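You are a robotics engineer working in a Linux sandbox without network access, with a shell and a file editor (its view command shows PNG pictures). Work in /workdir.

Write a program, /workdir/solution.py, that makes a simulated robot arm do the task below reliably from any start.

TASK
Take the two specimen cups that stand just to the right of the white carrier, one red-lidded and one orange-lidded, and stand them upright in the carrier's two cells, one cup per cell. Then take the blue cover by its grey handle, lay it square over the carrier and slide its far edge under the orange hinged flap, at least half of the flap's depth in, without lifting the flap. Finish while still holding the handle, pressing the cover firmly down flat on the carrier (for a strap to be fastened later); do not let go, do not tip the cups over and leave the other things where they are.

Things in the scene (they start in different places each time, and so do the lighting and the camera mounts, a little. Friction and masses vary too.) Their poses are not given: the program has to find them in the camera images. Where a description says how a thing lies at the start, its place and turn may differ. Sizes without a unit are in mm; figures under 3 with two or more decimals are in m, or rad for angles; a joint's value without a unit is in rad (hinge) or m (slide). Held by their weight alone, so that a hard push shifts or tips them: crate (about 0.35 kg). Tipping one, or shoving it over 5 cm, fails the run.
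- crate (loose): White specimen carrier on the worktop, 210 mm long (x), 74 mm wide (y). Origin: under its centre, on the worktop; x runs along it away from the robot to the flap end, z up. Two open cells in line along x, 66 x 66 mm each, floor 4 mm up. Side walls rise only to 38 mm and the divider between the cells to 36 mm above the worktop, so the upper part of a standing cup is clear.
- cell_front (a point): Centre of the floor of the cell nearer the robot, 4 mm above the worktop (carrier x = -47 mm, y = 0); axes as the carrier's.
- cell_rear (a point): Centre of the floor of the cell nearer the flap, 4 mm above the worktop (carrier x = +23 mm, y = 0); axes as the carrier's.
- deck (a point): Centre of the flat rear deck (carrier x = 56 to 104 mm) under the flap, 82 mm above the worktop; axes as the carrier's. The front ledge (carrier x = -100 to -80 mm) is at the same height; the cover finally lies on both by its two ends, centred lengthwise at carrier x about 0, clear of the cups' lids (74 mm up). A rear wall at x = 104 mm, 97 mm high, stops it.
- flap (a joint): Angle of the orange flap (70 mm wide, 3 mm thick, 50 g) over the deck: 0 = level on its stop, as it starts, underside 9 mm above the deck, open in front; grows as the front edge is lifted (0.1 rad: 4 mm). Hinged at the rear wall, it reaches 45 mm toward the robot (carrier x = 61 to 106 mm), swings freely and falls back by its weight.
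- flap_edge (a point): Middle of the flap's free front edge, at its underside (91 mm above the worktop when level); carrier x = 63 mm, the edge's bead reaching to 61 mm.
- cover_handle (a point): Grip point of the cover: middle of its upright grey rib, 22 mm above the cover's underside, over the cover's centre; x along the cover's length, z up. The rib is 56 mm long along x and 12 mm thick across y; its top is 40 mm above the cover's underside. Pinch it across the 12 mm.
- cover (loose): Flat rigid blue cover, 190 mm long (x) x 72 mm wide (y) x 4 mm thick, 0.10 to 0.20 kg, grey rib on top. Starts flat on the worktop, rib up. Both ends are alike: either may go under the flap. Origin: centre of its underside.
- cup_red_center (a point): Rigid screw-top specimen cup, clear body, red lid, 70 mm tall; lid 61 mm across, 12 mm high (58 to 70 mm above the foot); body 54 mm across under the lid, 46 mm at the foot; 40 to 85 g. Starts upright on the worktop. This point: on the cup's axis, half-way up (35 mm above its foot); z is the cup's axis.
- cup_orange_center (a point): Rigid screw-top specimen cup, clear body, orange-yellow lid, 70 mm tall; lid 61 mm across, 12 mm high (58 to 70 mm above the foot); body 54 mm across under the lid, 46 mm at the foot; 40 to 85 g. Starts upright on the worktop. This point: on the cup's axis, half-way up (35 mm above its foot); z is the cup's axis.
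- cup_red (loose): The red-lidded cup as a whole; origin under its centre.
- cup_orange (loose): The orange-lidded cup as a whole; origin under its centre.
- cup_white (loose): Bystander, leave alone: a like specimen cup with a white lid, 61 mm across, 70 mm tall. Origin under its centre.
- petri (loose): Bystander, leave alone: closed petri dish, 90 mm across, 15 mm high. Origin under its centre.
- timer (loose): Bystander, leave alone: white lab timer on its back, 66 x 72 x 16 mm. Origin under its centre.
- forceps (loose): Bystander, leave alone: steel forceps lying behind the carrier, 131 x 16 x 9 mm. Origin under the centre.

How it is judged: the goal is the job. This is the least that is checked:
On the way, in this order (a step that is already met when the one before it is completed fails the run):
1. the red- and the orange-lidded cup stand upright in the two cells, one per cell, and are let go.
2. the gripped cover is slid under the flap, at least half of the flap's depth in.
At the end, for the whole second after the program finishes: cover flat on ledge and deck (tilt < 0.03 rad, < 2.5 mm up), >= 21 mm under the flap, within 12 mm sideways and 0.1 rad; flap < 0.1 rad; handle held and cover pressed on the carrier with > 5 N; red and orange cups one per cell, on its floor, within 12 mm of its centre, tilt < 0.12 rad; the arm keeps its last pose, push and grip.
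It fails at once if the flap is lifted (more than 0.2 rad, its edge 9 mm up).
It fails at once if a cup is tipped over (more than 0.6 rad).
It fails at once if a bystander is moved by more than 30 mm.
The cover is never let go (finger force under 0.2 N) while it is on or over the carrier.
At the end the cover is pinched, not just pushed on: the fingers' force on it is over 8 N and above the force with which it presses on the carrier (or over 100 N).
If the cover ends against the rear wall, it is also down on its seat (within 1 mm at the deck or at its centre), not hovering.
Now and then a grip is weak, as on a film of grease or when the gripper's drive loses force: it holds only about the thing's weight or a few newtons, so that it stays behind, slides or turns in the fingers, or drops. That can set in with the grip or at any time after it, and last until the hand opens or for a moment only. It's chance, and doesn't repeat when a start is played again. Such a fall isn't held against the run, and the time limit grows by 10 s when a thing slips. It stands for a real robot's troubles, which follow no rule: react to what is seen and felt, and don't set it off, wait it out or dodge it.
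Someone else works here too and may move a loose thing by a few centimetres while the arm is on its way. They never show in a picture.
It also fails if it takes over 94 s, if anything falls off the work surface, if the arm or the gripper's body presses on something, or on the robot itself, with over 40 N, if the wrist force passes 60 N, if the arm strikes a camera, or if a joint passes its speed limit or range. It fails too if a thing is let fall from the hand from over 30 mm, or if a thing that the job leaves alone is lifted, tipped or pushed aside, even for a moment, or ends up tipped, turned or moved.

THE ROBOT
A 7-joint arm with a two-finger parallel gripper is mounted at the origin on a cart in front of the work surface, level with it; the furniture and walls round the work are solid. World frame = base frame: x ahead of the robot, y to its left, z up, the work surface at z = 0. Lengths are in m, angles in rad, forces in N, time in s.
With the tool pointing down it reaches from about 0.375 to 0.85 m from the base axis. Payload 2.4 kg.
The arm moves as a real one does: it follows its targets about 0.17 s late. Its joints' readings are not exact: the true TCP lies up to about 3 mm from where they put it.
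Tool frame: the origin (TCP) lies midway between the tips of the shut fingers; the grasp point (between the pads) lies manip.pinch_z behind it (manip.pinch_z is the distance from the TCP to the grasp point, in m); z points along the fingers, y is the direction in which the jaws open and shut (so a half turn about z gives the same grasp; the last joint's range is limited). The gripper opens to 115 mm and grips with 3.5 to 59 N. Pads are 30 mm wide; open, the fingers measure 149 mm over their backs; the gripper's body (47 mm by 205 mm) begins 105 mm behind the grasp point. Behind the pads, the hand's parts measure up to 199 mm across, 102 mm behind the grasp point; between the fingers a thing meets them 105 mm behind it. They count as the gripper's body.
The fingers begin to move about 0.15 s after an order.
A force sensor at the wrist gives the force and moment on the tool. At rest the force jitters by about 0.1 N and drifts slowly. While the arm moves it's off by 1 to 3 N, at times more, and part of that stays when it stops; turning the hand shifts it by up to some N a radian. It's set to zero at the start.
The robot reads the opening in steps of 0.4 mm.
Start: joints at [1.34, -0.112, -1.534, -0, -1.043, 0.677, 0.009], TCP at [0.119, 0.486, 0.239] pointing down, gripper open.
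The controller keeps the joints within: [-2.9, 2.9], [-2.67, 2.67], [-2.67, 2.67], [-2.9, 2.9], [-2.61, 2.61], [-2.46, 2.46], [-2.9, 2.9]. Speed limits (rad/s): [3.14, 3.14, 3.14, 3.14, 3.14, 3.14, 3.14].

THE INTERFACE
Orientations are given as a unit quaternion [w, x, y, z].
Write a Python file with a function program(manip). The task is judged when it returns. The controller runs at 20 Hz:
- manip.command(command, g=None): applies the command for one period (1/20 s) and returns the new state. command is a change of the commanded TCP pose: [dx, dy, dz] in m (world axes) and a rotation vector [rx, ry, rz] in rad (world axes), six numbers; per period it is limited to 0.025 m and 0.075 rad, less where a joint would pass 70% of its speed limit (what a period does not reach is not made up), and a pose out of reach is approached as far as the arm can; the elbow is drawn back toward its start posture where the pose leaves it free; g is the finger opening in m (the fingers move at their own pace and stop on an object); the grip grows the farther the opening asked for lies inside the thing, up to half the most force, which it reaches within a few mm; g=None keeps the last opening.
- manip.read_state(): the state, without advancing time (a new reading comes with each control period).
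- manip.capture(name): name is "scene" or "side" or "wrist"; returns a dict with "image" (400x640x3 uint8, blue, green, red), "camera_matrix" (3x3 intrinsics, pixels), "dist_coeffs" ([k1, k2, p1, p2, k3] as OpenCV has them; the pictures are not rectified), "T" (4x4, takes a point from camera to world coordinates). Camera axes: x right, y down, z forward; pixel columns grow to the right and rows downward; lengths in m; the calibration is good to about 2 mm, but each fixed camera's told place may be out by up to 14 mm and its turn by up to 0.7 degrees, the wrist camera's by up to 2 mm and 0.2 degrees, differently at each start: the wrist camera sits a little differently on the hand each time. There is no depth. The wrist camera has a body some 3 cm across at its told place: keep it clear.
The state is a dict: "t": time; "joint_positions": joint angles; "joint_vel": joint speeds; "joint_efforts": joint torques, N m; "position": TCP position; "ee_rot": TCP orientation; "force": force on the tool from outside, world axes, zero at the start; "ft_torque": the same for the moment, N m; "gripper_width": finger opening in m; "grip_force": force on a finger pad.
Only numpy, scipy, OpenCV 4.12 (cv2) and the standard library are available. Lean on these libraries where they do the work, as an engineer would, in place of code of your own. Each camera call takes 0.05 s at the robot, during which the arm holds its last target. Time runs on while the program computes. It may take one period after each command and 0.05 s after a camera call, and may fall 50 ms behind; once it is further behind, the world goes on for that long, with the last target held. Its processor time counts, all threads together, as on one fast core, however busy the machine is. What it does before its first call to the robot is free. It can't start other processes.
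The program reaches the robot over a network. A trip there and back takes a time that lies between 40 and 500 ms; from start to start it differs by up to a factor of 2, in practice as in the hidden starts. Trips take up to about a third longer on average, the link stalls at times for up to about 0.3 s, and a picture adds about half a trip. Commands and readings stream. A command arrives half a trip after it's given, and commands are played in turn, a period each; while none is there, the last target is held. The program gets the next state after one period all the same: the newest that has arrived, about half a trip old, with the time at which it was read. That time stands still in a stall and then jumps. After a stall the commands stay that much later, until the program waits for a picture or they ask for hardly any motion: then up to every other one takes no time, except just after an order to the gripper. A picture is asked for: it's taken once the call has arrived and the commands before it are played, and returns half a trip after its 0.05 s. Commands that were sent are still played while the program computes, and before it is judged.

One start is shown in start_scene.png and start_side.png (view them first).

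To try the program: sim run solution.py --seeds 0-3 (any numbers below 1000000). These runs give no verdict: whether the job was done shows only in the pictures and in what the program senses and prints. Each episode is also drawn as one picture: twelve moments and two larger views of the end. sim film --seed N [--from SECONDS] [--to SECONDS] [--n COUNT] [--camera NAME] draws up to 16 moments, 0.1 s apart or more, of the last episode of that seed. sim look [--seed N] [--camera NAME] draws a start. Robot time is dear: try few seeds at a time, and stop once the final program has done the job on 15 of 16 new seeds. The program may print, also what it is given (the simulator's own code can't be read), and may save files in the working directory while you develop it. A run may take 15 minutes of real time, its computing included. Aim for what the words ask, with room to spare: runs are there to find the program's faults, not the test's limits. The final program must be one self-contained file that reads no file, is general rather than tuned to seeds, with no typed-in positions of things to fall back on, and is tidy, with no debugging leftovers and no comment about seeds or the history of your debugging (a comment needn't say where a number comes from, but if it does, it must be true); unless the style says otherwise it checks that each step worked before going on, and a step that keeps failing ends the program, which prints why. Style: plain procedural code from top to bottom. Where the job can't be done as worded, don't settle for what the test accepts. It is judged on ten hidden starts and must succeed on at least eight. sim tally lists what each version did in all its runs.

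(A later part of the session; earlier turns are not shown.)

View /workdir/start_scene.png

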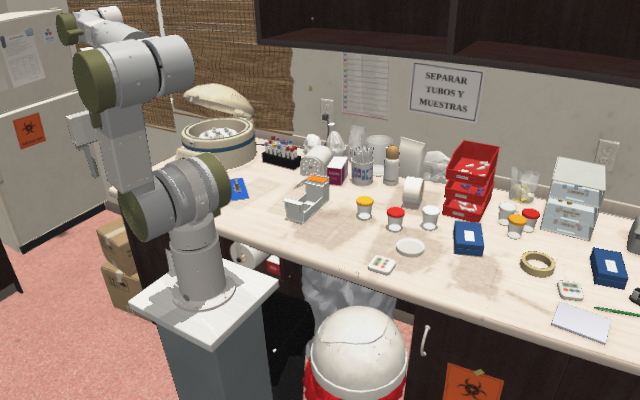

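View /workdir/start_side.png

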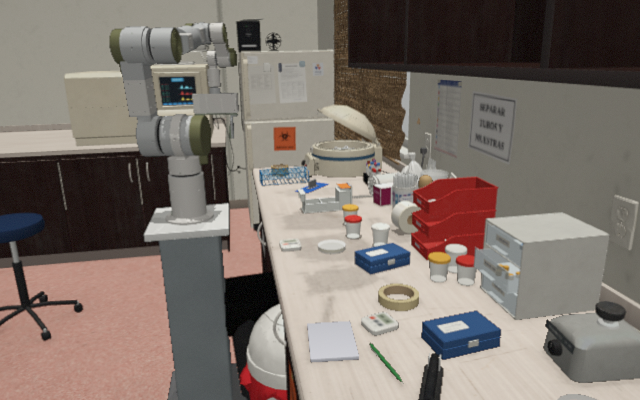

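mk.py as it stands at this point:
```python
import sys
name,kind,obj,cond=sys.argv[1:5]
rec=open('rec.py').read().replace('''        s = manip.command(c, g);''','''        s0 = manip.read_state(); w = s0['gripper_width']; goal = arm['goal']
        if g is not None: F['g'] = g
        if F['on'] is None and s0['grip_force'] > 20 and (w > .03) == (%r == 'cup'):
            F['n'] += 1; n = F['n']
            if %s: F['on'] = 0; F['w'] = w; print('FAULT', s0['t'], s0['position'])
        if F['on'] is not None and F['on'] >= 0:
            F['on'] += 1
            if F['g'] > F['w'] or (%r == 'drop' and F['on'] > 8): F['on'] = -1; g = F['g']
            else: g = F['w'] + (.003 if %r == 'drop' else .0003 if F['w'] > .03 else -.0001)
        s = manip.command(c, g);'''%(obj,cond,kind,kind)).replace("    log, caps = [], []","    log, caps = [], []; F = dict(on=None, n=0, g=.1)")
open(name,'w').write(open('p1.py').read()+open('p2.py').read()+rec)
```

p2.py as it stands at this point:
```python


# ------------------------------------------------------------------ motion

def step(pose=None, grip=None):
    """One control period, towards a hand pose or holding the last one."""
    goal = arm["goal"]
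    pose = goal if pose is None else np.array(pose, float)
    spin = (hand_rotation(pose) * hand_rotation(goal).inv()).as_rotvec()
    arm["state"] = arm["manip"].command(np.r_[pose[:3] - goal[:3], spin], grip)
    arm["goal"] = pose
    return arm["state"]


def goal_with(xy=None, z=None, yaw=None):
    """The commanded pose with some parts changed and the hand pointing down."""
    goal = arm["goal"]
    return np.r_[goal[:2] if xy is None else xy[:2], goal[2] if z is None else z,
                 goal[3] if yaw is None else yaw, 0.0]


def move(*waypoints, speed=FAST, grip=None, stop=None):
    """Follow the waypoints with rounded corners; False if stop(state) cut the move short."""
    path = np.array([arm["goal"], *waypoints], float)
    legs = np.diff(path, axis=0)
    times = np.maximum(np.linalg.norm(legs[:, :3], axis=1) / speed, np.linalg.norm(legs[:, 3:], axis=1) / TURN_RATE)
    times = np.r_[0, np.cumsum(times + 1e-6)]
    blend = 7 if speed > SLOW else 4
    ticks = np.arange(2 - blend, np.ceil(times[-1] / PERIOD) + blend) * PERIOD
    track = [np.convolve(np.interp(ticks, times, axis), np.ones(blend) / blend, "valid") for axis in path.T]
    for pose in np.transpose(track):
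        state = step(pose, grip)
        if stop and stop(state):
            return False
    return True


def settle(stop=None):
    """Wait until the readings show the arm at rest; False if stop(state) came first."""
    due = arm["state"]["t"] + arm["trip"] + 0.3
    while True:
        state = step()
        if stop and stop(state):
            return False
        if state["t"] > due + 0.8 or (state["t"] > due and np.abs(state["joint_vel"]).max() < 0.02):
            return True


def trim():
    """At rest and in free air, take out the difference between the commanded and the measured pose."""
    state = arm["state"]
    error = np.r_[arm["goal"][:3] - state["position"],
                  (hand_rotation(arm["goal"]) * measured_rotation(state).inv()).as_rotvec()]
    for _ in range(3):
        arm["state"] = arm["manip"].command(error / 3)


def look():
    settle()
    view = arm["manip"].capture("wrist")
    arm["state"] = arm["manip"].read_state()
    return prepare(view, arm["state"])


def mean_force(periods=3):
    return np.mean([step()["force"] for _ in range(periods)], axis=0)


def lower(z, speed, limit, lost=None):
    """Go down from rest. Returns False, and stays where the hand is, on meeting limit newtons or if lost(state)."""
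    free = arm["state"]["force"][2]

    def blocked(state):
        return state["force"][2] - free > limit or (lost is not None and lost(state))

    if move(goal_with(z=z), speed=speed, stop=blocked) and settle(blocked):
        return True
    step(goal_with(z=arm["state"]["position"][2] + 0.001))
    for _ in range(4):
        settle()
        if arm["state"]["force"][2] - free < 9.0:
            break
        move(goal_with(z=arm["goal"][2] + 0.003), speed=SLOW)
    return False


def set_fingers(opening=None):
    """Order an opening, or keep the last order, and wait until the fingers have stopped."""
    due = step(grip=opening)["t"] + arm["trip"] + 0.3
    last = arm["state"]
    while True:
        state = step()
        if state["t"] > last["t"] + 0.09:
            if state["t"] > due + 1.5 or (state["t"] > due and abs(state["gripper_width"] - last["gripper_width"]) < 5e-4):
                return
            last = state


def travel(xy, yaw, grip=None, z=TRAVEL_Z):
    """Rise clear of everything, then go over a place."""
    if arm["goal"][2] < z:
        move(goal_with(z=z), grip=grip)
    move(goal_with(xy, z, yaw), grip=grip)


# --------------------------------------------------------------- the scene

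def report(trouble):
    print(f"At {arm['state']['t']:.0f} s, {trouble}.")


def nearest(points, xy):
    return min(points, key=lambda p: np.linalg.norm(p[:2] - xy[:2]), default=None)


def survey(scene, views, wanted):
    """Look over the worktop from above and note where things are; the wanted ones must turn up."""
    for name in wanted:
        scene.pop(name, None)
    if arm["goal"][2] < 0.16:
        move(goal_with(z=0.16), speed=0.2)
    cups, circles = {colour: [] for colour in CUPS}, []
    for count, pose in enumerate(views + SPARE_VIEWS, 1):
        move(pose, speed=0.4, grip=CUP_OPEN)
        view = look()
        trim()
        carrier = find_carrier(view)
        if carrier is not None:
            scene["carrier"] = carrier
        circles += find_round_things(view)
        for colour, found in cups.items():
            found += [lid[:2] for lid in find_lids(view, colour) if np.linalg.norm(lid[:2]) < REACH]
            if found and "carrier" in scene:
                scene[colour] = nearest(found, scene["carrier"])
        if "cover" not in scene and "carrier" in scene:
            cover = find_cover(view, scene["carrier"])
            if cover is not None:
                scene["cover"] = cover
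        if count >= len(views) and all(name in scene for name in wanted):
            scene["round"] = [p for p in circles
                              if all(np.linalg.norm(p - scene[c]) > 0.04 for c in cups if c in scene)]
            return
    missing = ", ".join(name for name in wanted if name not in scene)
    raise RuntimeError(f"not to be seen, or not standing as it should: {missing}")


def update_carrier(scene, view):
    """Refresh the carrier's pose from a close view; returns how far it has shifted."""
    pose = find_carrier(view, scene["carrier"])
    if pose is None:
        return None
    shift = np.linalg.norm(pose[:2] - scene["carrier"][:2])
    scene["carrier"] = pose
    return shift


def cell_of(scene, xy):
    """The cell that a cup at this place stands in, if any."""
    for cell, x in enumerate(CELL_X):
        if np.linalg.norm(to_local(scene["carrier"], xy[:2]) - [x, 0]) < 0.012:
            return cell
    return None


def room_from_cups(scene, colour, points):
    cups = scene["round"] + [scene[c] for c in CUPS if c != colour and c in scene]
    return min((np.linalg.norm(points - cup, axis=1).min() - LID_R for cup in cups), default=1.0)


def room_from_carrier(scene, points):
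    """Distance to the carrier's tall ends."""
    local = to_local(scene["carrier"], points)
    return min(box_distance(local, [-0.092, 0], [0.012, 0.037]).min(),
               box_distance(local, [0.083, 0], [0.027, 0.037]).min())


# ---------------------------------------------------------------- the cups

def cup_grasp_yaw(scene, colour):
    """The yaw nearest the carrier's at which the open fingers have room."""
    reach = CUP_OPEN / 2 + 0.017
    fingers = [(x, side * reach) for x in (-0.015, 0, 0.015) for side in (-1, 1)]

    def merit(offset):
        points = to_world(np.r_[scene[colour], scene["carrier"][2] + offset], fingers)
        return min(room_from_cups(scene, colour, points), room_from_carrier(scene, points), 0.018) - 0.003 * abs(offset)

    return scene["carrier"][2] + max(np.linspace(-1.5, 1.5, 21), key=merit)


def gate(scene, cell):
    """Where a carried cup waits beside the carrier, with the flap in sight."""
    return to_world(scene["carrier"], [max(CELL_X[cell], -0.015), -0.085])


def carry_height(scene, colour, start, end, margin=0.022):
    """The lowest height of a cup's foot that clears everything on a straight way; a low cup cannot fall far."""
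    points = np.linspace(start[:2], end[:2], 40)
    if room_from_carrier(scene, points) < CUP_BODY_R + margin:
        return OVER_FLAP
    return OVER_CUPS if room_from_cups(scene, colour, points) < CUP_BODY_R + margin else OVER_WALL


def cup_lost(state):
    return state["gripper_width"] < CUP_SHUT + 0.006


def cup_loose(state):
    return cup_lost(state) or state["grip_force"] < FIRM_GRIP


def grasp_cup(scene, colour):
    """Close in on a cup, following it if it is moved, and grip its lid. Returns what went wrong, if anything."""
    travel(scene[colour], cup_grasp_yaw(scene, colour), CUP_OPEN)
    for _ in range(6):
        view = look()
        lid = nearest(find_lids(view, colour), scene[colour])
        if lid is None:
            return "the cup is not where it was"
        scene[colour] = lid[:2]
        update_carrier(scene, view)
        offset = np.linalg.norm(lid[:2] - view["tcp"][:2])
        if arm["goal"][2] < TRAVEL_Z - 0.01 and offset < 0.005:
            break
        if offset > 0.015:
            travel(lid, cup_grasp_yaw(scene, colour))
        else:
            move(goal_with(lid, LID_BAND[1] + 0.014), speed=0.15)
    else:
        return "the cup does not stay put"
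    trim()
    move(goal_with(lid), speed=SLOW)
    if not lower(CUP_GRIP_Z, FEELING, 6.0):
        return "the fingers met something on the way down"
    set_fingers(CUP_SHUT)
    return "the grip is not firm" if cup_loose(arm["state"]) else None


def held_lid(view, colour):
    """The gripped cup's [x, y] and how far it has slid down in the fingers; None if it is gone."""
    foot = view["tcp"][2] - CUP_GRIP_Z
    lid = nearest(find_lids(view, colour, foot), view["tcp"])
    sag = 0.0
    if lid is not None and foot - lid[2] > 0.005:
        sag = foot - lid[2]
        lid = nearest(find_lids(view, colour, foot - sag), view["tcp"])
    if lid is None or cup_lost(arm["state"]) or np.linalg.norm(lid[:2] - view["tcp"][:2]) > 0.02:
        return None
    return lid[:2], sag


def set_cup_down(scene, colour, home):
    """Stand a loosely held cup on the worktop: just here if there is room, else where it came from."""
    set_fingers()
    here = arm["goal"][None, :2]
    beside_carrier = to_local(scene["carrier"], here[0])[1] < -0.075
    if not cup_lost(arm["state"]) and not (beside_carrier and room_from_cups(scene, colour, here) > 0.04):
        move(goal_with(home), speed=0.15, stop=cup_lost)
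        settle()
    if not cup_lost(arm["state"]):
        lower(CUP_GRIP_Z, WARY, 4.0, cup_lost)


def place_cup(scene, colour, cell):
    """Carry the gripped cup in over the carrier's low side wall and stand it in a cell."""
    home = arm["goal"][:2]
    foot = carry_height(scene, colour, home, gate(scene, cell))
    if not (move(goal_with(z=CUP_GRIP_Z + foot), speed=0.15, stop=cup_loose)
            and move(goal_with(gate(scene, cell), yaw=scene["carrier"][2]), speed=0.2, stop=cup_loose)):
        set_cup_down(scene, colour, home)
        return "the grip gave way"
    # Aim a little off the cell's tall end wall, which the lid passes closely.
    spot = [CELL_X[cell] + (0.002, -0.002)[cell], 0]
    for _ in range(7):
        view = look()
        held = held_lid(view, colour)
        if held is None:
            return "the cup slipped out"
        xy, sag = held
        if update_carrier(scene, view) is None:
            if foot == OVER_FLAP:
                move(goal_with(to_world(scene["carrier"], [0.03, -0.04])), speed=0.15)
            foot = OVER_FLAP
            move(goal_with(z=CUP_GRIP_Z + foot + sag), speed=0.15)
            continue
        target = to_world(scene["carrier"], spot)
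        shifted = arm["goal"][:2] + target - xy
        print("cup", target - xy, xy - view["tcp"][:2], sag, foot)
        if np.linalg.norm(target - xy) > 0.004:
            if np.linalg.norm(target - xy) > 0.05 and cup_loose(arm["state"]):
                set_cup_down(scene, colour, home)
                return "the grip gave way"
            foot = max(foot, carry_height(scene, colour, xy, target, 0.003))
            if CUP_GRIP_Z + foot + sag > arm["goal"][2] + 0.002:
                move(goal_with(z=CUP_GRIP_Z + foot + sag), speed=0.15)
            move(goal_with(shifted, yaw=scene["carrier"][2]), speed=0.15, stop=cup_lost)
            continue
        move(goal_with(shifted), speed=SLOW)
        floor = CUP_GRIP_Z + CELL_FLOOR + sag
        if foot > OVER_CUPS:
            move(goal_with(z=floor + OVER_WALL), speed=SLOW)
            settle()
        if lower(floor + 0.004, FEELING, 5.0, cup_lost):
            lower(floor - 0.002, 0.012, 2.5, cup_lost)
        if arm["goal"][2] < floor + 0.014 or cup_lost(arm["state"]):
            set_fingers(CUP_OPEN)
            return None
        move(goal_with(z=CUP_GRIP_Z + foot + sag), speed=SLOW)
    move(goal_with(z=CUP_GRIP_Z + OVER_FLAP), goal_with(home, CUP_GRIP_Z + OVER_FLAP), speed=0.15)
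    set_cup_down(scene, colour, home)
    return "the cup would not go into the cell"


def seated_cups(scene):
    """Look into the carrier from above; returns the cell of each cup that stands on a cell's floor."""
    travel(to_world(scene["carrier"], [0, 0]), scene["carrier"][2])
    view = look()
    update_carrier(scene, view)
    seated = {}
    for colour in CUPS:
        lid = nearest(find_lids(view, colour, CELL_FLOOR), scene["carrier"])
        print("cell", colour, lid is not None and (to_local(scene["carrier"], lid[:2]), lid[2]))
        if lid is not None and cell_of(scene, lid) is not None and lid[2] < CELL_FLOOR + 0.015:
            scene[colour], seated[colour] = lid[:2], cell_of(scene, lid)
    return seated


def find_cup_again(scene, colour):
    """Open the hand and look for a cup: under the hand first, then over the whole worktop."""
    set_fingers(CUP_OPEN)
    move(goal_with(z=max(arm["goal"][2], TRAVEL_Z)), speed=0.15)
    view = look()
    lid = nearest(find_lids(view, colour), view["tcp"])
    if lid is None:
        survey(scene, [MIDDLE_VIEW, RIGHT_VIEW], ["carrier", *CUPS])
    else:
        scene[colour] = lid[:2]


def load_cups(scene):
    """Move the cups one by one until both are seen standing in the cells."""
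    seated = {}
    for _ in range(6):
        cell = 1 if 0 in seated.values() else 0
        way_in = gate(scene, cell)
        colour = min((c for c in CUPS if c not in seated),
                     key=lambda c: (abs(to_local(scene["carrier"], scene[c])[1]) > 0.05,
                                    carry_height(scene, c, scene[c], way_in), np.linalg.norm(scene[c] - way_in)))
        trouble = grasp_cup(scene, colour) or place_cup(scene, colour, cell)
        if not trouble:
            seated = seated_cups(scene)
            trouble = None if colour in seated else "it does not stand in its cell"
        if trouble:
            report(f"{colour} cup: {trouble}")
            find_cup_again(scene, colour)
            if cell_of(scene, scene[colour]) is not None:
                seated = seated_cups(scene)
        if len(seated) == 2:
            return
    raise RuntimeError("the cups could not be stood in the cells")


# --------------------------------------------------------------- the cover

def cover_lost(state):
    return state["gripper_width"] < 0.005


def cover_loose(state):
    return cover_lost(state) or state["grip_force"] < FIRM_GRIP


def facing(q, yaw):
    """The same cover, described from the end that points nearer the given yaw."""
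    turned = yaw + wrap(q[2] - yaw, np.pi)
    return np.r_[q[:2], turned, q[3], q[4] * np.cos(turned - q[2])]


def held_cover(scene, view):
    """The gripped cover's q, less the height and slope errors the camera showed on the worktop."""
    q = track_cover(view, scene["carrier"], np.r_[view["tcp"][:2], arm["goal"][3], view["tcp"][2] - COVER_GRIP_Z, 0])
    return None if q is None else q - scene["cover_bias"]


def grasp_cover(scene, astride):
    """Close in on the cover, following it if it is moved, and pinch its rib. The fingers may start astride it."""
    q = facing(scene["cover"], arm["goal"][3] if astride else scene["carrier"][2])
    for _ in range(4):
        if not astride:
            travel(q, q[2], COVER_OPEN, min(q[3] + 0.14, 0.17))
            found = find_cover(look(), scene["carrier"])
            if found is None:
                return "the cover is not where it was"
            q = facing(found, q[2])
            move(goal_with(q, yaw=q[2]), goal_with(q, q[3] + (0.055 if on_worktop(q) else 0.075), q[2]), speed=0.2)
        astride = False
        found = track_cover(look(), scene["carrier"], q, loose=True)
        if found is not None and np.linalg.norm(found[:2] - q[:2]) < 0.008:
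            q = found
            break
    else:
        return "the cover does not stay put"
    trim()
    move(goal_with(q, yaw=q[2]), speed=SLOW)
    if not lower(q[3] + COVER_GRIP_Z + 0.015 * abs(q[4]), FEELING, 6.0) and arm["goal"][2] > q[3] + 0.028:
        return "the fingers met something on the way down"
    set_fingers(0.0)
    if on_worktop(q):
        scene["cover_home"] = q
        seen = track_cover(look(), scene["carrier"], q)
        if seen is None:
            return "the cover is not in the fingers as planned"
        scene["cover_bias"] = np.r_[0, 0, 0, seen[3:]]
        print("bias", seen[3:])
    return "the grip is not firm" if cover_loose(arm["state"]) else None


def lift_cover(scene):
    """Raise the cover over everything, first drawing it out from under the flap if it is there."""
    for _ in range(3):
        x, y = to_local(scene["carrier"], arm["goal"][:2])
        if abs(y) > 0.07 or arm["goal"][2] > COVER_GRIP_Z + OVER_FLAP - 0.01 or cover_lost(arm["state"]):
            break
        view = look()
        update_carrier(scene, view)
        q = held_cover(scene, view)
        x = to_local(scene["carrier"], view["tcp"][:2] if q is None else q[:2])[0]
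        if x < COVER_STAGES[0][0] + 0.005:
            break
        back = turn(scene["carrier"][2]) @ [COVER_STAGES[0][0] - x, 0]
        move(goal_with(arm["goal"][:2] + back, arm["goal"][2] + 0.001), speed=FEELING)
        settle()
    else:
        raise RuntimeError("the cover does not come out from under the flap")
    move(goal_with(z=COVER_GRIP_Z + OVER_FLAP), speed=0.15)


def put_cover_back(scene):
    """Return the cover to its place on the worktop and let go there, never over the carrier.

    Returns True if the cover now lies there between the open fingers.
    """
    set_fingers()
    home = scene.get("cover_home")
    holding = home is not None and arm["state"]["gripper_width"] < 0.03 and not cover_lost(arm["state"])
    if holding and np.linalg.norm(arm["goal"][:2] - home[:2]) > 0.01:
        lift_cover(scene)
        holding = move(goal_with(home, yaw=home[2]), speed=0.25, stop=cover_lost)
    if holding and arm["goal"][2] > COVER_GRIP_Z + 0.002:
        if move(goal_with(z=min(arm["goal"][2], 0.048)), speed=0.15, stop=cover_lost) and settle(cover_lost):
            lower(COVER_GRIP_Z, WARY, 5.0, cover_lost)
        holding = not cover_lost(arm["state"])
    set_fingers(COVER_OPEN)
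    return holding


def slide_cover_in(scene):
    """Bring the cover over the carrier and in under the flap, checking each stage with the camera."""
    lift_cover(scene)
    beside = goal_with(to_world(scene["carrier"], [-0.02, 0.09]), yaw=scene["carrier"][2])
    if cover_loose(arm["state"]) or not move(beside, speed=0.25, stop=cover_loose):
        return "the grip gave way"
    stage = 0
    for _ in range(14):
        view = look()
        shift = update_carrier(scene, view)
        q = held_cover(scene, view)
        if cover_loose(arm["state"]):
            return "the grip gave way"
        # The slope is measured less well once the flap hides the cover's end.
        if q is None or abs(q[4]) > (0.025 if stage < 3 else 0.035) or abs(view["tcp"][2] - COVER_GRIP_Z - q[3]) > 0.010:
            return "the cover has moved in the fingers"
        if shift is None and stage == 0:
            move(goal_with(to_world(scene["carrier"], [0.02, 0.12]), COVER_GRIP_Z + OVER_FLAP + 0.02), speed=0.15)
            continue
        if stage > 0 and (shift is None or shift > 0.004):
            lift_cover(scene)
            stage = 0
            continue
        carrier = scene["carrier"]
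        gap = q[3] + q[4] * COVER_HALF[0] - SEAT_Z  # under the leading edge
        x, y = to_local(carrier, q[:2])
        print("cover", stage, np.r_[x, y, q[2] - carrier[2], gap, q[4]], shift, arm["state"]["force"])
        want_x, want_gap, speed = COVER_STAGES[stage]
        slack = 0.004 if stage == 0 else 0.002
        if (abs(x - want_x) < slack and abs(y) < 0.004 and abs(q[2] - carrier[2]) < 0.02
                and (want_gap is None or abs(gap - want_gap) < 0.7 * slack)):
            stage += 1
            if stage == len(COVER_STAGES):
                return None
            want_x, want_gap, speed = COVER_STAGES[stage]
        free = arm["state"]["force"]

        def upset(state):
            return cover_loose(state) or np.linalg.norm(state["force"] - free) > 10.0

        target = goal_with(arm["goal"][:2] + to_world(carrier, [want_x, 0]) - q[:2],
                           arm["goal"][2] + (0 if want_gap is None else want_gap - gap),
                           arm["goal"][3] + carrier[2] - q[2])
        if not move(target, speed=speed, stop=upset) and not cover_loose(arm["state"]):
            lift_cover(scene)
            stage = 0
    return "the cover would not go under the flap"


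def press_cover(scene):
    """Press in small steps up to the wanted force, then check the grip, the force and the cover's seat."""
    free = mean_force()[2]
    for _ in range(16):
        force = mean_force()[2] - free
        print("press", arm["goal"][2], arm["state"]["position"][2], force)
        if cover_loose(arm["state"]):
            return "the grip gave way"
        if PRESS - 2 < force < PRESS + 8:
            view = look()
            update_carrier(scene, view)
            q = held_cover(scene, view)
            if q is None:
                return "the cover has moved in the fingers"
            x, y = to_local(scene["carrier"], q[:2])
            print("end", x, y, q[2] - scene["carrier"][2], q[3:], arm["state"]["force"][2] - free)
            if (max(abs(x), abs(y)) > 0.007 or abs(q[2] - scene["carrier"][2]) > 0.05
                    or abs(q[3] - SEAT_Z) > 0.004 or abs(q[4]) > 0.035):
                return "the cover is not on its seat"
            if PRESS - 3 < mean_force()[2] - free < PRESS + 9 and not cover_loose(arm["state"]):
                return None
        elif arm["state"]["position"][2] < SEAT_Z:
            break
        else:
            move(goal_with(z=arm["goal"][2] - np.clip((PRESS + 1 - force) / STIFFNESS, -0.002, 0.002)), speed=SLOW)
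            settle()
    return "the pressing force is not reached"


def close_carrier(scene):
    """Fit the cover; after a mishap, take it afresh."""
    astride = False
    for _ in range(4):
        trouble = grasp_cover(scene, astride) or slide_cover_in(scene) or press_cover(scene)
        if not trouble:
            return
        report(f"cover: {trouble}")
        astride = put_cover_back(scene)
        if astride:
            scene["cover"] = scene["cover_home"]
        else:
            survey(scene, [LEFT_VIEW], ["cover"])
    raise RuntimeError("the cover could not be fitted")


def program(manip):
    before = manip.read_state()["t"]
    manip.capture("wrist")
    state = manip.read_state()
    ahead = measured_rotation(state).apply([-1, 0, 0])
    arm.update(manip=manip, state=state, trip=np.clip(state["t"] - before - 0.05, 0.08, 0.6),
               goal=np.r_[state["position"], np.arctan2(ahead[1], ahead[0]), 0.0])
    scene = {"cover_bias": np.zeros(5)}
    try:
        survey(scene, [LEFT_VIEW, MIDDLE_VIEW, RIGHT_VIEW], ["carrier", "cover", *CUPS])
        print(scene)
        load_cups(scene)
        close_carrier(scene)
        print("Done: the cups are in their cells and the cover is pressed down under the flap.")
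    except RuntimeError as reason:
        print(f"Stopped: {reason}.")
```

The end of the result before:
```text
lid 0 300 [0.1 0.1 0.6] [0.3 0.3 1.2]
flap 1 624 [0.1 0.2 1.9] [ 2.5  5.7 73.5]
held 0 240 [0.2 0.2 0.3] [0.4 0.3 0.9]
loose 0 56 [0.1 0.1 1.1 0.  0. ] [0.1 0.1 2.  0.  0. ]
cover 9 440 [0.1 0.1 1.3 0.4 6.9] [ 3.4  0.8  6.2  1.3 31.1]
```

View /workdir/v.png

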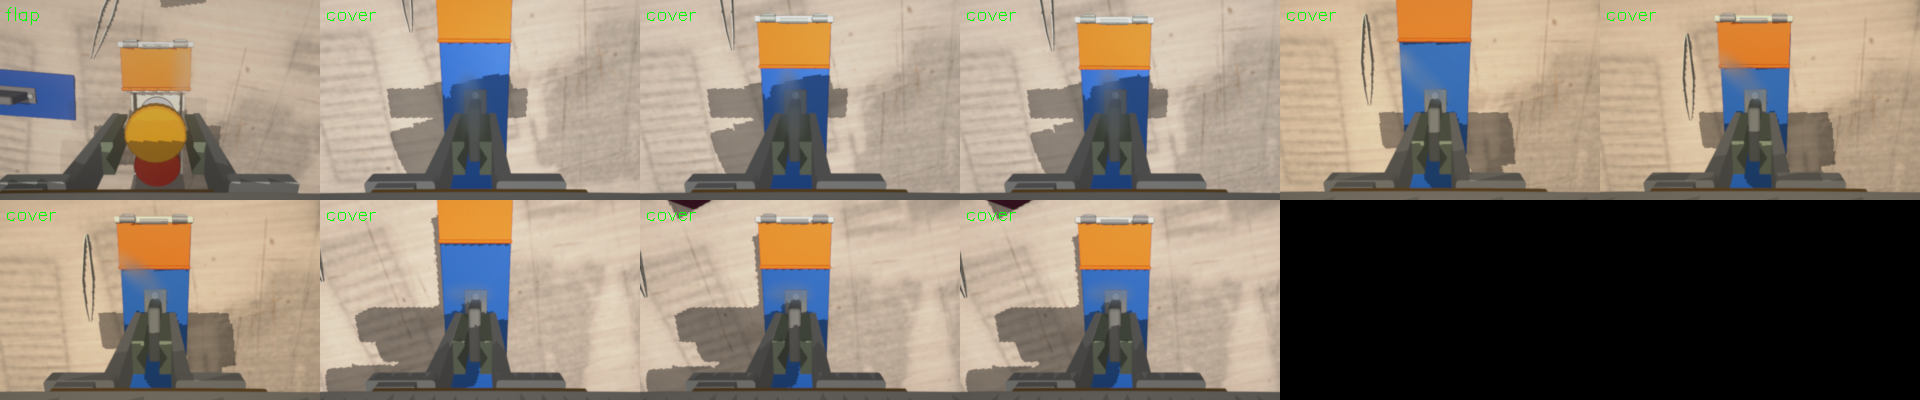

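```bash
cd /workdir; python3 - <<'E'
import re
s=open('p2.py').read()
s=re.sub(r'\n *print\(("(cup|cell|bias|cover|press|end)",|scene\)).*','',s)
def rep(a,b):
    global s
    assert s.count(a)==1,a
    s=s.replace(a,b)
rep('''            if PRESS - 3 < mean_force()[2] - free < PRESS + 9 and not cover_loose(arm["state"]):
''','''            force = mean_force()[2] - free
            if PRESS - 3 < force < PRESS + 9 and not cover_loose(arm["state"]):
                print(f"Done: the cover is {1000 * (x + COVER_HALF[0] - FLAP_X[0]):.0f} mm under the flap, "
                      f"{1000 * abs(y):.1f} mm off the middle, pressed with {force:.0f} N "
                      f"and gripped with {arm['state']['grip_force']:.0f} N.")
''')
rep('''        print("Done: the cups are in their cells and the cover is pressed down under the flap.")
''','')
rep('''        q = held_cover(scene, view)
        x = to_local''','''        q = held_cover(scene, view)
        x = to_local''')
open('p2.py','w').write(s)
E
cat p1.py p2.py > solution.py; python3 -m pyflakes solution.py; cat solution.py | sed -n '1,45p;215,700p'
```

```text
"""Put two specimen cups in the carrier, slide the cover under the flap and press it down.

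Everything is located with the wrist camera, by fitting the known shapes to the
outlines of coloured patches. A hand pose is [x, y, z, yaw, pitch]; at yaw 0 the
jaws open along world y and the camera is on the side away from the robot.
A thing's pose is [x, y, yaw].
"""
import cv2
import numpy as np
from scipy.optimize import least_squares
from scipy.spatial.transform import Rotation

# Sizes of the things (m); carrier figures are in the carrier's frame.
LID_R, LID_BAND = 0.030, (0.061, 0.068)  # the knurled rim that makes a lid's outline
CUP_BODY_R = 0.027
CELL_X, CELL_FLOOR = (-0.047, 0.023), 0.004
SEAT_Z = 0.082
FLAP_X, FLAP_HALF_W, FLAP_Z = (0.061, 0.103), 0.035, 0.0935
COVER_HALF, COVER_T = (0.095, 0.036), 0.004
HANDLE_BASE_HALF = (0.0375, 0.0123)  # the thin grey plate under the rib

# Heights of the TCP (m).
TRAVEL_Z = 0.125
CUP_GRIP_Z = 0.042
COVER_GRIP_Z = 0.014
OVER_WALL, OVER_CUPS, OVER_FLAP = 0.047, 0.085, 0.115  # carrying heights, at the load's underside
REACH = 0.85

# Hand poses for looking over the worktop; the spare ones show what the fingers hid.
LEFT_VIEW, MIDDLE_VIEW, RIGHT_VIEW = [(0.47, y, 0.34, 0.0, 0.35) for y in (0.20, -0.06, -0.30)]
SPARE_VIEWS = [(0.45, y, 0.33, 0.0, -0.1) for y in (-0.30, -0.08, 0.18)]

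# The cover's way in: its centre along the carrier, its height over the seat and the speed to get there.
COVER_STAGES = [(-0.043, 0.033, 0.2), (-0.043, 0.007, 0.035), (-0.0375, 0.0015, 0.015),
                (-0.025, None, 0.03), (0.0, None, 0.03)]

CUP_OPEN, CUP_SHUT, COVER_OPEN = 0.086, 0.040, 0.050  # finger openings
FIRM_GRIP, PRESS = 18.0, 13.0  # N
STIFFNESS = 5500.0  # of the arm when it presses down, N/m
PERIOD, TURN_RATE = 0.05, 1.1
FAST, SLOW, FEELING, WARY = 0.30, 0.08, 0.035, 0.022  # m/s

CUPS = ("red", "orange")
HUES = {"red": (172, 186), "orange": (8, 36), "blue": (98, 122)}  # OpenCV units, wrapping at 180

    """Fit the cover from a start; None unless both sides and a crosswise edge agree."""
    q, good = fit(lambda q: cover_residual(eye, rays, q), start)
    y = to_local(q, on_level(eye, rays[good], q[3] + COVER_T))[:, 1]
    counts = (y > 0.03).sum(), (y < -0.03).sum(), (np.abs(y) < 0.009).sum()
    sound = good.mean() > least_share and min(counts) >= 10 and -0.03 < q[3] < 0.16 and abs(q[4]) < 0.8
    return (q, good.mean()) if sound else (None, 0.0)


def on_worktop(q):
    return q[3] < 0.015 and abs(q[4]) < 0.1


def snap_to_worktop(eye, rays, q):
    """A cover that lies on the worktop is placed more exactly with its height and slope known."""
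    if not on_worktop(q):
        return q
    return np.r_[fit(lambda p: cover_residual(eye, rays, np.r_[p, 0, 0]), q[:3])[0], 0, 0]


def find_cover(view, carrier):
    """The loose cover's q, whether it lies on the worktop or has fallen on the carrier."""
    eye = view["T"][:3, 3]
    for rays in sorted(cover_outlines(view, carrier), key=len, reverse=True):
        for z in (0.0, SEAT_Z, SEAT_Z / 2):
            middle, size, angle = cv2.minAreaRect(np.float32(on_level(eye, rays, z + COVER_T)))
            if not (0.12 < max(size) < 0.21 and 0.063 < min(size) < 0.085) or to_local(carrier, middle)[1] < -0.2:
                continue
            yaw = np.radians(angle) + (0 if size[0] > size[1] else np.pi / 2)
            spare = turn(yaw) @ [COVER_HALF[0] - max(size) / 2, 0]
            q, _ = max((fit_cover(eye, rays, np.r_[middle + k * spare, yaw, z, 0], 0.65) for k in (-1, 1)),
                       key=lambda result: result[1])
            if q is not None:
                return snap_to_worktop(eye, rays, q)
    return None


def track_cover(view, carrier, expected, loose=False):
    """The cover's q, if it is within a centimetre or so of the expected one."""
    eye = view["T"][:3, 3]
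    rays = np.vstack([np.zeros((0, 3)), *cover_outlines(view, carrier)])
    rays = rays[np.abs(cover_residual(eye, rays, expected)) < 0.012]
    q = fit_cover(eye, rays, expected, 0.7)[0] if len(rays) >= 200 else None
    return snap_to_worktop(eye, rays, q) if loose and q is not None else q


def find_round_things(view):
    """Centres of lid-sized circles at lid height, of any colour."""
    xs, ys = np.meshgrid(np.arange(0.28, 0.78, 0.002), view["tcp"][1] + np.arange(-0.3, 0.3, 0.002))
    pixels = project(view, np.c_[xs.ravel(), ys.ravel(), np.full(xs.size, LID_BAND[1])])
    plan = cv2.remap(view["image"][..., 0], np.float32(pixels.reshape(*xs.shape, 2)), None, cv2.INTER_LINEAR)
    circles = cv2.HoughCircles(plan, cv2.HOUGH_GRADIENT, 1, 25, param1=40, param2=16, minRadius=14, maxRadius=16)
    return [] if circles is None else [np.array([xs[0, 0], ys[0, 0]]) + 0.002 * c[:2] for c in circles[0]]


# ------------------------------------------------------------------ motion

def step(pose=None, grip=None):
    """One control period, towards a hand pose or holding the last one."""
    goal = arm["goal"]
    pose = goal if pose is None else np.array(pose, float)
    spin = (hand_rotation(pose) * hand_rotation(goal).inv()).as_rotvec()
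    arm["state"] = arm["manip"].command(np.r_[pose[:3] - goal[:3], spin], grip)
    arm["goal"] = pose
    return arm["state"]


def goal_with(xy=None, z=None, yaw=None):
    """The commanded pose with some parts changed and the hand pointing down."""
    goal = arm["goal"]
    return np.r_[goal[:2] if xy is None else xy[:2], goal[2] if z is None else z,
                 goal[3] if yaw is None else yaw, 0.0]


def move(*waypoints, speed=FAST, grip=None, stop=None):
    """Follow the waypoints with rounded corners; False if stop(state) cut the move short."""
    path = np.array([arm["goal"], *waypoints], float)
    legs = np.diff(path, axis=0)
    times = np.maximum(np.linalg.norm(legs[:, :3], axis=1) / speed, np.linalg.norm(legs[:, 3:], axis=1) / TURN_RATE)
    times = np.r_[0, np.cumsum(times + 1e-6)]
    blend = 7 if speed > SLOW else 4
    ticks = np.arange(2 - blend, np.ceil(times[-1] / PERIOD) + blend) * PERIOD
    track = [np.convolve(np.interp(ticks, times, axis), np.ones(blend) / blend, "valid") for axis in path.T]
    for pose in np.transpose(track):
        state = step(pose, grip)
        if stop and stop(state):
            return False
    return True


def settle(stop=None):
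    """Wait until the readings show the arm at rest; False if stop(state) came first."""
    due = arm["state"]["t"] + arm["trip"] + 0.3
    while True:
        state = step()
        if stop and stop(state):
            return False
        if state["t"] > due + 0.8 or (state["t"] > due and np.abs(state["joint_vel"]).max() < 0.02):
            return True


def trim():
    """At rest and in free air, take out the difference between the commanded and the measured pose."""
    state = arm["state"]
    error = np.r_[arm["goal"][:3] - state["position"],
                  (hand_rotation(arm["goal"]) * measured_rotation(state).inv()).as_rotvec()]
    for _ in range(3):
        arm["state"] = arm["manip"].command(error / 3)


def look():
    settle()
    view = arm["manip"].capture("wrist")
    arm["state"] = arm["manip"].read_state()
    return prepare(view, arm["state"])


def mean_force(periods=3):
    return np.mean([step()["force"] for _ in range(periods)], axis=0)


def lower(z, speed, limit, lost=None):
    """Go down from rest. Returns False, and stays where the hand is, on meeting limit newtons or if lost(state)."""
    free = arm["state"]["force"][2]

    def blocked(state):
        return state["force"][2] - free > limit or (lost is not None and lost(state))

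    if move(goal_with(z=z), speed=speed, stop=blocked) and settle(blocked):
        return True
    step(goal_with(z=arm["state"]["position"][2] + 0.001))
    for _ in range(4):
        settle()
        if arm["state"]["force"][2] - free < 9.0:
            break
        move(goal_with(z=arm["goal"][2] + 0.003), speed=SLOW)
    return False


def set_fingers(opening=None):
    """Order an opening, or keep the last order, and wait until the fingers have stopped."""
    due = step(grip=opening)["t"] + arm["trip"] + 0.3
    last = arm["state"]
    while True:
        state = step()
        if state["t"] > last["t"] + 0.09:
            if state["t"] > due + 1.5 or (state["t"] > due and abs(state["gripper_width"] - last["gripper_width"]) < 5e-4):
                return
            last = state


def travel(xy, yaw, grip=None, z=TRAVEL_Z):
    """Rise clear of everything, then go over a place."""
    if arm["goal"][2] < z:
        move(goal_with(z=z), grip=grip)
    move(goal_with(xy, z, yaw), grip=grip)


# --------------------------------------------------------------- the scene

def report(trouble):
    print(f"At {arm['state']['t']:.0f} s, {trouble}.")


def nearest(points, xy):
    return min(points, key=lambda p: np.linalg.norm(p[:2] - xy[:2]), default=None)


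def survey(scene, views, wanted):
    """Look over the worktop from above and note where things are; the wanted ones must turn up."""
    for name in wanted:
        scene.pop(name, None)
    if arm["goal"][2] < 0.16:
        move(goal_with(z=0.16), speed=0.2)
    cups, circles = {colour: [] for colour in CUPS}, []
    for count, pose in enumerate(views + SPARE_VIEWS, 1):
        move(pose, speed=0.4, grip=CUP_OPEN)
        view = look()
        trim()
        carrier = find_carrier(view)
        if carrier is not None:
            scene["carrier"] = carrier
        circles += find_round_things(view)
        for colour, found in cups.items():
            found += [lid[:2] for lid in find_lids(view, colour) if np.linalg.norm(lid[:2]) < REACH]
            if found and "carrier" in scene:
                scene[colour] = nearest(found, scene["carrier"])
        if "cover" not in scene and "carrier" in scene:
            cover = find_cover(view, scene["carrier"])
            if cover is not None:
                scene["cover"] = cover
        if count >= len(views) and all(name in scene for name in wanted):
            scene["round"] = [p for p in circles
                              if all(np.linalg.norm(p - scene[c]) > 0.04 for c in cups if c in scene)]
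            return
    missing = ", ".join(name for name in wanted if name not in scene)
    raise RuntimeError(f"not to be seen, or not standing as it should: {missing}")


def update_carrier(scene, view):
    """Refresh the carrier's pose from a close view; returns how far it has shifted."""
    pose = find_carrier(view, scene["carrier"])
    if pose is None:
        return None
    shift = np.linalg.norm(pose[:2] - scene["carrier"][:2])
    scene["carrier"] = pose
    return shift


def cell_of(scene, xy):
    """The cell that a cup at this place stands in, if any."""
    for cell, x in enumerate(CELL_X):
        if np.linalg.norm(to_local(scene["carrier"], xy[:2]) - [x, 0]) < 0.012:
            return cell
    return None


def room_from_cups(scene, colour, points):
    cups = scene["round"] + [scene[c] for c in CUPS if c != colour and c in scene]
    return min((np.linalg.norm(points - cup, axis=1).min() - LID_R for cup in cups), default=1.0)


def room_from_carrier(scene, points):
    """Distance to the carrier's tall ends."""
    local = to_local(scene["carrier"], points)
    return min(box_distance(local, [-0.092, 0], [0.012, 0.037]).min(),
               box_distance(local, [0.083, 0], [0.027, 0.037]).min())


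# ---------------------------------------------------------------- the cups

def cup_grasp_yaw(scene, colour):
    """The yaw nearest the carrier's at which the open fingers have room."""
    reach = CUP_OPEN / 2 + 0.017
    fingers = [(x, side * reach) for x in (-0.015, 0, 0.015) for side in (-1, 1)]

    def merit(offset):
        points = to_world(np.r_[scene[colour], scene["carrier"][2] + offset], fingers)
        return min(room_from_cups(scene, colour, points), room_from_carrier(scene, points), 0.018) - 0.003 * abs(offset)

    return scene["carrier"][2] + max(np.linspace(-1.5, 1.5, 21), key=merit)


def gate(scene, cell):
    """Where a carried cup waits beside the carrier, with the flap in sight."""
    return to_world(scene["carrier"], [max(CELL_X[cell], -0.015), -0.085])


def carry_height(scene, colour, start, end, margin=0.022):
    """The lowest height of a cup's foot that clears everything on a straight way; a low cup cannot fall far."""
    points = np.linspace(start[:2], end[:2], 40)
    if room_from_carrier(scene, points) < CUP_BODY_R + margin:
        return OVER_FLAP
    return OVER_CUPS if room_from_cups(scene, colour, points) < CUP_BODY_R + margin else OVER_WALL


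def cup_lost(state):
    return state["gripper_width"] < CUP_SHUT + 0.006


def cup_loose(state):
    return cup_lost(state) or state["grip_force"] < FIRM_GRIP


def grasp_cup(scene, colour):
    """Close in on a cup, following it if it is moved, and grip its lid. Returns what went wrong, if anything."""
    travel(scene[colour], cup_grasp_yaw(scene, colour), CUP_OPEN)
    for _ in range(6):
        view = look()
        lid = nearest(find_lids(view, colour), scene[colour])
        if lid is None:
            return "the cup is not where it was"
        scene[colour] = lid[:2]
        update_carrier(scene, view)
        offset = np.linalg.norm(lid[:2] - view["tcp"][:2])
        if arm["goal"][2] < TRAVEL_Z - 0.01 and offset < 0.005:
            break
        if offset > 0.015:
            travel(lid, cup_grasp_yaw(scene, colour))
        else:
            move(goal_with(lid, LID_BAND[1] + 0.014), speed=0.15)
    else:
        return "the cup does not stay put"
    trim()
    move(goal_with(lid), speed=SLOW)
    if not lower(CUP_GRIP_Z, FEELING, 6.0):
        return "the fingers met something on the way down"
    set_fingers(CUP_SHUT)
    return "the grip is not firm" if cup_loose(arm["state"]) else None


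def held_lid(view, colour):
    """The gripped cup's [x, y] and how far it has slid down in the fingers; None if it is gone."""
    foot = view["tcp"][2] - CUP_GRIP_Z
    lid = nearest(find_lids(view, colour, foot), view["tcp"])
    sag = 0.0
    if lid is not None and foot - lid[2] > 0.005:
        sag = foot - lid[2]
        lid = nearest(find_lids(view, colour, foot - sag), view["tcp"])
    if lid is None or cup_lost(arm["state"]) or np.linalg.norm(lid[:2] - view["tcp"][:2]) > 0.02:
        return None
    return lid[:2], sag


def set_cup_down(scene, colour, home):
    """Stand a loosely held cup on the worktop: just here if there is room, else where it came from."""
    set_fingers()
    here = arm["goal"][None, :2]
    beside_carrier = to_local(scene["carrier"], here[0])[1] < -0.075
    if not cup_lost(arm["state"]) and not (beside_carrier and room_from_cups(scene, colour, here) > 0.04):
        move(goal_with(home), speed=0.15, stop=cup_lost)
        settle()
    if not cup_lost(arm["state"]):
        lower(CUP_GRIP_Z, WARY, 4.0, cup_lost)


def place_cup(scene, colour, cell):
    """Carry the gripped cup in over the carrier's low side wall and stand it in a cell."""
    home = arm["goal"][:2]
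    foot = carry_height(scene, colour, home, gate(scene, cell))
    if not (move(goal_with(z=CUP_GRIP_Z + foot), speed=0.15, stop=cup_loose)
            and move(goal_with(gate(scene, cell), yaw=scene["carrier"][2]), speed=0.2, stop=cup_loose)):
        set_cup_down(scene, colour, home)
        return "the grip gave way"
    # Aim a little off the cell's tall end wall, which the lid passes closely.
    spot = [CELL_X[cell] + (0.002, -0.002)[cell], 0]
    for _ in range(7):
        view = look()
        held = held_lid(view, colour)
        if held is None:
            return "the cup slipped out"
        xy, sag = held
        if update_carrier(scene, view) is None:
            if foot == OVER_FLAP:
                move(goal_with(to_world(scene["carrier"], [0.03, -0.04])), speed=0.15)
            foot = OVER_FLAP
            move(goal_with(z=CUP_GRIP_Z + foot + sag), speed=0.15)
            continue
        target = to_world(scene["carrier"], spot)
        shifted = arm["goal"][:2] + target - xy
        if np.linalg.norm(target - xy) > 0.004:
            if np.linalg.norm(target - xy) > 0.05 and cup_loose(arm["state"]):
                set_cup_down(scene, colour, home)
                return "the grip gave way"
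            foot = max(foot, carry_height(scene, colour, xy, target, 0.003))
            if CUP_GRIP_Z + foot + sag > arm["goal"][2] + 0.002:
                move(goal_with(z=CUP_GRIP_Z + foot + sag), speed=0.15)
            move(goal_with(shifted, yaw=scene["carrier"][2]), speed=0.15, stop=cup_lost)
            continue
        move(goal_with(shifted), speed=SLOW)
        floor = CUP_GRIP_Z + CELL_FLOOR + sag
        if foot > OVER_CUPS:
            move(goal_with(z=floor + OVER_WALL), speed=SLOW)
            settle()
        if lower(floor + 0.004, FEELING, 5.0, cup_lost):
            lower(floor - 0.002, 0.012, 2.5, cup_lost)
        if arm["goal"][2] < floor + 0.014 or cup_lost(arm["state"]):
            set_fingers(CUP_OPEN)
            return None
        move(goal_with(z=CUP_GRIP_Z + foot + sag), speed=SLOW)
    move(goal_with(z=CUP_GRIP_Z + OVER_FLAP), goal_with(home, CUP_GRIP_Z + OVER_FLAP), speed=0.15)
    set_cup_down(scene, colour, home)
    return "the cup would not go into the cell"


def seated_cups(scene):
    """Look into the carrier from above; returns the cell of each cup that stands on a cell's floor."""
    travel(to_world(scene["carrier"], [0, 0]), scene["carrier"][2])
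    view = look()
    update_carrier(scene, view)
    seated = {}
    for colour in CUPS:
        lid = nearest(find_lids(view, colour, CELL_FLOOR), scene["carrier"])
        if lid is not None and cell_of(scene, lid) is not None and lid[2] < CELL_FLOOR + 0.015:
            scene[colour], seated[colour] = lid[:2], cell_of(scene, lid)
    return seated


def find_cup_again(scene, colour):
    """Open the hand and look for a cup: under the hand first, then over the whole worktop."""
    set_fingers(CUP_OPEN)
    move(goal_with(z=max(arm["goal"][2], TRAVEL_Z)), speed=0.15)
    view = look()
    lid = nearest(find_lids(view, colour), view["tcp"])
    if lid is None:
        survey(scene, [MIDDLE_VIEW, RIGHT_VIEW], ["carrier", *CUPS])
    else:
        scene[colour] = lid[:2]


def load_cups(scene):
    """Move the cups one by one until both are seen standing in the cells."""
    seated = {}
    for _ in range(6):
        cell = 1 if 0 in seated.values() else 0
        way_in = gate(scene, cell)
        colour = min((c for c in CUPS if c not in seated),
                     key=lambda c: (abs(to_local(scene["carrier"], scene[c])[1]) > 0.05,
                                    carry_height(scene, c, scene[c], way_in), np.linalg.norm(scene[c] - way_in)))
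        trouble = grasp_cup(scene, colour) or place_cup(scene, colour, cell)
        if not trouble:
            seated = seated_cups(scene)
            trouble = None if colour in seated else "it does not stand in its cell"
        if trouble:
            report(f"{colour} cup: {trouble}")
            find_cup_again(scene, colour)
            if cell_of(scene, scene[colour]) is not None:
                seated = seated_cups(scene)
        if len(seated) == 2:
            return
    raise RuntimeError("the cups could not be stood in the cells")


# --------------------------------------------------------------- the cover

def cover_lost(state):
    return state["gripper_width"] < 0.005


def cover_loose(state):
    return cover_lost(state) or state["grip_force"] < FIRM_GRIP


def facing(q, yaw):
    """The same cover, described from the end that points nearer the given yaw."""
    turned = yaw + wrap(q[2] - yaw, np.pi)
    return np.r_[q[:2], turned, q[3], q[4] * np.cos(turned - q[2])]


def held_cover(scene, view):
    """The gripped cover's q, less the height and slope errors the camera showed on the worktop."""
    q = track_cover(view, scene["carrier"], np.r_[view["tcp"][:2], arm["goal"][3], view["tcp"][2] - COVER_GRIP_Z, 0])
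    return None if q is None else q - scene["cover_bias"]


def grasp_cover(scene, astride):
    """Close in on the cover, following it if it is moved, and pinch its rib. The fingers may start astride it."""
    q = facing(scene["cover"], arm["goal"][3] if astride else scene["carrier"][2])
    for _ in range(4):
        if not astride:
            travel(q, q[2], COVER_OPEN, min(q[3] + 0.14, 0.17))
            found = find_cover(look(), scene["carrier"])
            if found is None:
                return "the cover is not where it was"
            q = facing(found, q[2])
            move(goal_with(q, yaw=q[2]), goal_with(q, q[3] + (0.055 if on_worktop(q) else 0.075), q[2]), speed=0.2)
        astride = False
        found = track_cover(look(), scene["carrier"], q, loose=True)
        if found is not None and np.linalg.norm(found[:2] - q[:2]) < 0.008:
            q = found
            break
    else:
        return "the cover does not stay put"
    trim()
    move(goal_with(q, yaw=q[2]), speed=SLOW)
    if not lower(q[3] + COVER_GRIP_Z + 0.015 * abs(q[4]), FEELING, 6.0) and arm["goal"][2] > q[3] + 0.028:
        return "the fingers met something on the way down"
    set_fingers(0.0)
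    if on_worktop(q):
        scene["cover_home"] = q
        seen = track_cover(look(), scene["carrier"], q)
        if seen is None:
            return "the cover is not in the fingers as planned"
        scene["cover_bias"] = np.r_[0, 0, 0, seen[3:]]
    return "the grip is not firm" if cover_loose(arm["state"]) else None


def lift_cover(scene):
    """Raise the cover over everything, first drawing it out from under the flap if it is there."""
    for _ in range(3):
        x, y = to_local(scene["carrier"], arm["goal"][:2])
        if abs(y) > 0.07 or arm["goal"][2] > COVER_GRIP_Z + OVER_FLAP - 0.01 or cover_lost(arm["state"]):
            break
        view = look()
        update_carrier(scene, view)
        q = held_cover(scene, view)
        x = to_local(scene["carrier"], view["tcp"][:2] if q is None else q[:2])[0]
        if x < COVER_STAGES[0][0] + 0.005:
            break
        back = turn(scene["carrier"][2]) @ [COVER_STAGES[0][0] - x, 0]
        move(goal_with(arm["goal"][:2] + back, arm["goal"][2] + 0.001), speed=FEELING)
        settle()
    else:
        raise RuntimeError("the cover does not come out from under the flap")
    move(goal_with(z=COVER_GRIP_Z + OVER_FLAP), speed=0.15)
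```

```bash
cd /workdir; python3 - <<'E'
s=open('p2.py').read()
def rep(a,b):
    global s
    assert s.count(a)==1,a
    s=s.replace(a,b)
rep('''    cups = scene["round"] + [scene[c] for c in CUPS if c != colour and c in scene]
    return min((np.linalg.norm(points - cup, axis=1).min() - LID_R for cup in cups), default=1.0)
''','''    """Distance to the other cups. One that still waits its turn gets more room, as someone may move it."""
    cups = [(xy, LID_R) for xy in scene["round"]]
    cups += [(scene[c], LID_R + (0.025 if cell_of(scene, scene[c]) is None else 0)) for c in CUPS if c != colour]
    return min(np.linalg.norm(points - xy, axis=1).min() - radius for xy, radius in cups)
''')
rep('''        lid = nearest(find_lids(view, colour), scene[colour])
        if lid is None:
            return "the cup is not where it was"
        scene[colour] = lid[:2]
        update_carrier(scene, view)
''','''        lids = {c: nearest(find_lids(view, c), scene[c]) for c in CUPS}
        scene.update({c: lid[:2] for c, lid in lids.items() if lid is not None})
        update_carrier(scene, view)
        lid = lids[colour]
        if lid is None:
            return "the cup is not where it was"
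''')
rep('''        if offset > 0.015:
            travel(lid, cup_grasp_yaw(scene, colour))
''','''        if offset > 0.015 or finger_room(scene, colour, arm["goal"][3]) < min(
                0.008, finger_room(scene, colour, cup_grasp_yaw(scene, colour)) - 0.005):
            travel(lid, cup_grasp_yaw(scene, colour))
''')
a=s.index('def cup_grasp_yaw');b=s.index('def gate')
s=s[:a]+'''def finger_room(scene, colour, yaw):
    """Clearance of the open fingers round a cup, counted up to what is ample."""
    backs = [(x, side * (CUP_OPEN / 2 + 0.017)) for x in (-0.015, 0, 0.015) for side in (-1, 1)]
    points = to_world(np.r_[scene[colour], yaw], backs)
    return min(room_from_cups(scene, colour, points), room_from_carrier(scene, points), 0.018)


def cup_grasp_yaw(scene, colour):
    """The yaw nearest the carrier's at which the open fingers have room."""
    square = scene["carrier"][2]
    return max(square + np.linspace(-1.5, 1.5, 21),
               key=lambda yaw: finger_room(scene, colour, yaw) - 0.003 * abs(yaw - square))


'''+s[b:]
rep('''        if offset > 0.015 or finger_room(scene, colour, arm["goal"][3]) < min(
                0.008, finger_room(scene, colour, cup_grasp_yaw(scene, colour)) - 0.005):
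            travel(lid, cup_grasp_yaw(scene, colour))
''','''        yaw = cup_grasp_yaw(scene, colour)
        if offset > 0.015 or finger_room(scene, colour, arm["goal"][3]) < finger_room(scene, colour, yaw) - 0.010:
            travel(lid, yaw)
''')
rep('''        x, y = to_local(scene["carrier"], arm["goal"][:2])
        if abs(y) > 0.07 or arm["goal"][2] > COVER_GRIP_Z + OVER_FLAP - 0.01 or cover_lost(arm["state"]):
''','''        aside = abs(to_local(scene["carrier"], arm["goal"][:2])[1])
        if aside > 0.07 or not SEAT_Z < arm["goal"][2] < COVER_GRIP_Z + OVER_FLAP - 0.01 or cover_lost(arm["state"]):
''')
rep('''            if state["t"] > due + 1.5 or (state["t"] > due and abs(state["gripper_width"] - last["gripper_width"]) < 5e-4):
''','''            still = abs(state["gripper_width"] - last["gripper_width"]) < 0.0005
            if state["t"] > due + 1.5 or (state["t"] > due and still):
''')
rep("def look():\n",'def look():\n    """A wrist picture, taken once the arm is at rest."""\n')
rep('''and grip its lid. Returns what went wrong, if anything."""''','''and grip its lid."""''')
open('p2.py','w').write(s)
s=open('p1.py').read()
rep("A thing's pose is [x, y, yaw].\n","A thing's pose is [x, y, yaw]. The steps that grasp, place, slide and press\nreturn None when they worked and otherwise say what went wrong.\n")
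rep('''OVER_WALL, OVER_CUPS, OVER_FLAP = 0.047, 0.085, 0.115  # carrying heights, at the load's underside
REACH = 0.85
''','''
OVER_WALL, OVER_CUPS, OVER_FLAP = 0.047, 0.085, 0.115  # carrying heights, at the load's underside
REACH = 0.85  # of the arm; cups beyond it are not the job's
''')
open('p1.py','w').write(s)
E
cat p1.py p2.py > solution.py
python3 mk.py f1.py drop cup 'n>3'; python3 mk.py f4.py drop cover 'n>20 and goal[2]>.12 and abs(goal[1]-F.setdefault("y",goal[1]))>0 and len([1 for c in caps if c["s"]["grip_force"]>20 and c["s"]["gripper_width"]<.02])==3 or (len([1 for c in caps if c["s"]["grip_force"]>20 and c["s"]["gripper_width"]<.02])==3)'
sed -i "s/F\['on'\] > 8/F['on'] > 14/" f1.py f4.py
sim run f1.py --seeds 31; sim run f4.py --seeds 32
```

```text
seed 31: ran (76.26 s)
  peaks (forces smoothed over 0.04 s; joint_speed as a share of its limit): {'wrist_N': 12.67, 'joint_speed': 0.4}; upsets: ['cup_red was moved 18 mm at 10.3 s']
  printed:
    FAULT 15.15 [ 0.5883 -0.2478  0.0414]
    At 16 s, orange cup: the grip gave way.
    Done: the cover is 35 mm under the flap, 0.6 mm off the middle, pressed with 14 N and gripped with 29 N.
    after [-1.8234  0.014  12.1153] [-1.9511  0.031  12.5623] 29.482746720314026 [-0. -0. -0.]
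    d/r_215921102.pkl trip 0.0833
seed 31 drawn, picture: /workdir/pics/film_25_31.png
1 run
seed 32: ran (86.4 s)
  peaks (forces smoothed over 0.04 s; joint_speed as a share of its limit): {'wrist_N': 11.87, 'joint_speed': 0.4}
  printed:
    FAULT 50.7083 [0.4162 0.1292 0.1287]
    At 52 s, cover: the grip gave way.
    At 63 s, cover: the cover has moved in the fingers.
    Done: the cover is 35 mm under the flap, 0.4 mm off the middle, pressed with 14 N and gripped with 30 N.
    after [-2.9745 -0.464  11.3119] [-2.9731 -0.6328 11.6257] 29.500969648361206 [0. 0. 0.]
    d/r_216026733.pkl trip 0.08
seed 32 drawn, picture: /workdir/pics/film_26_32.png
1 run
```

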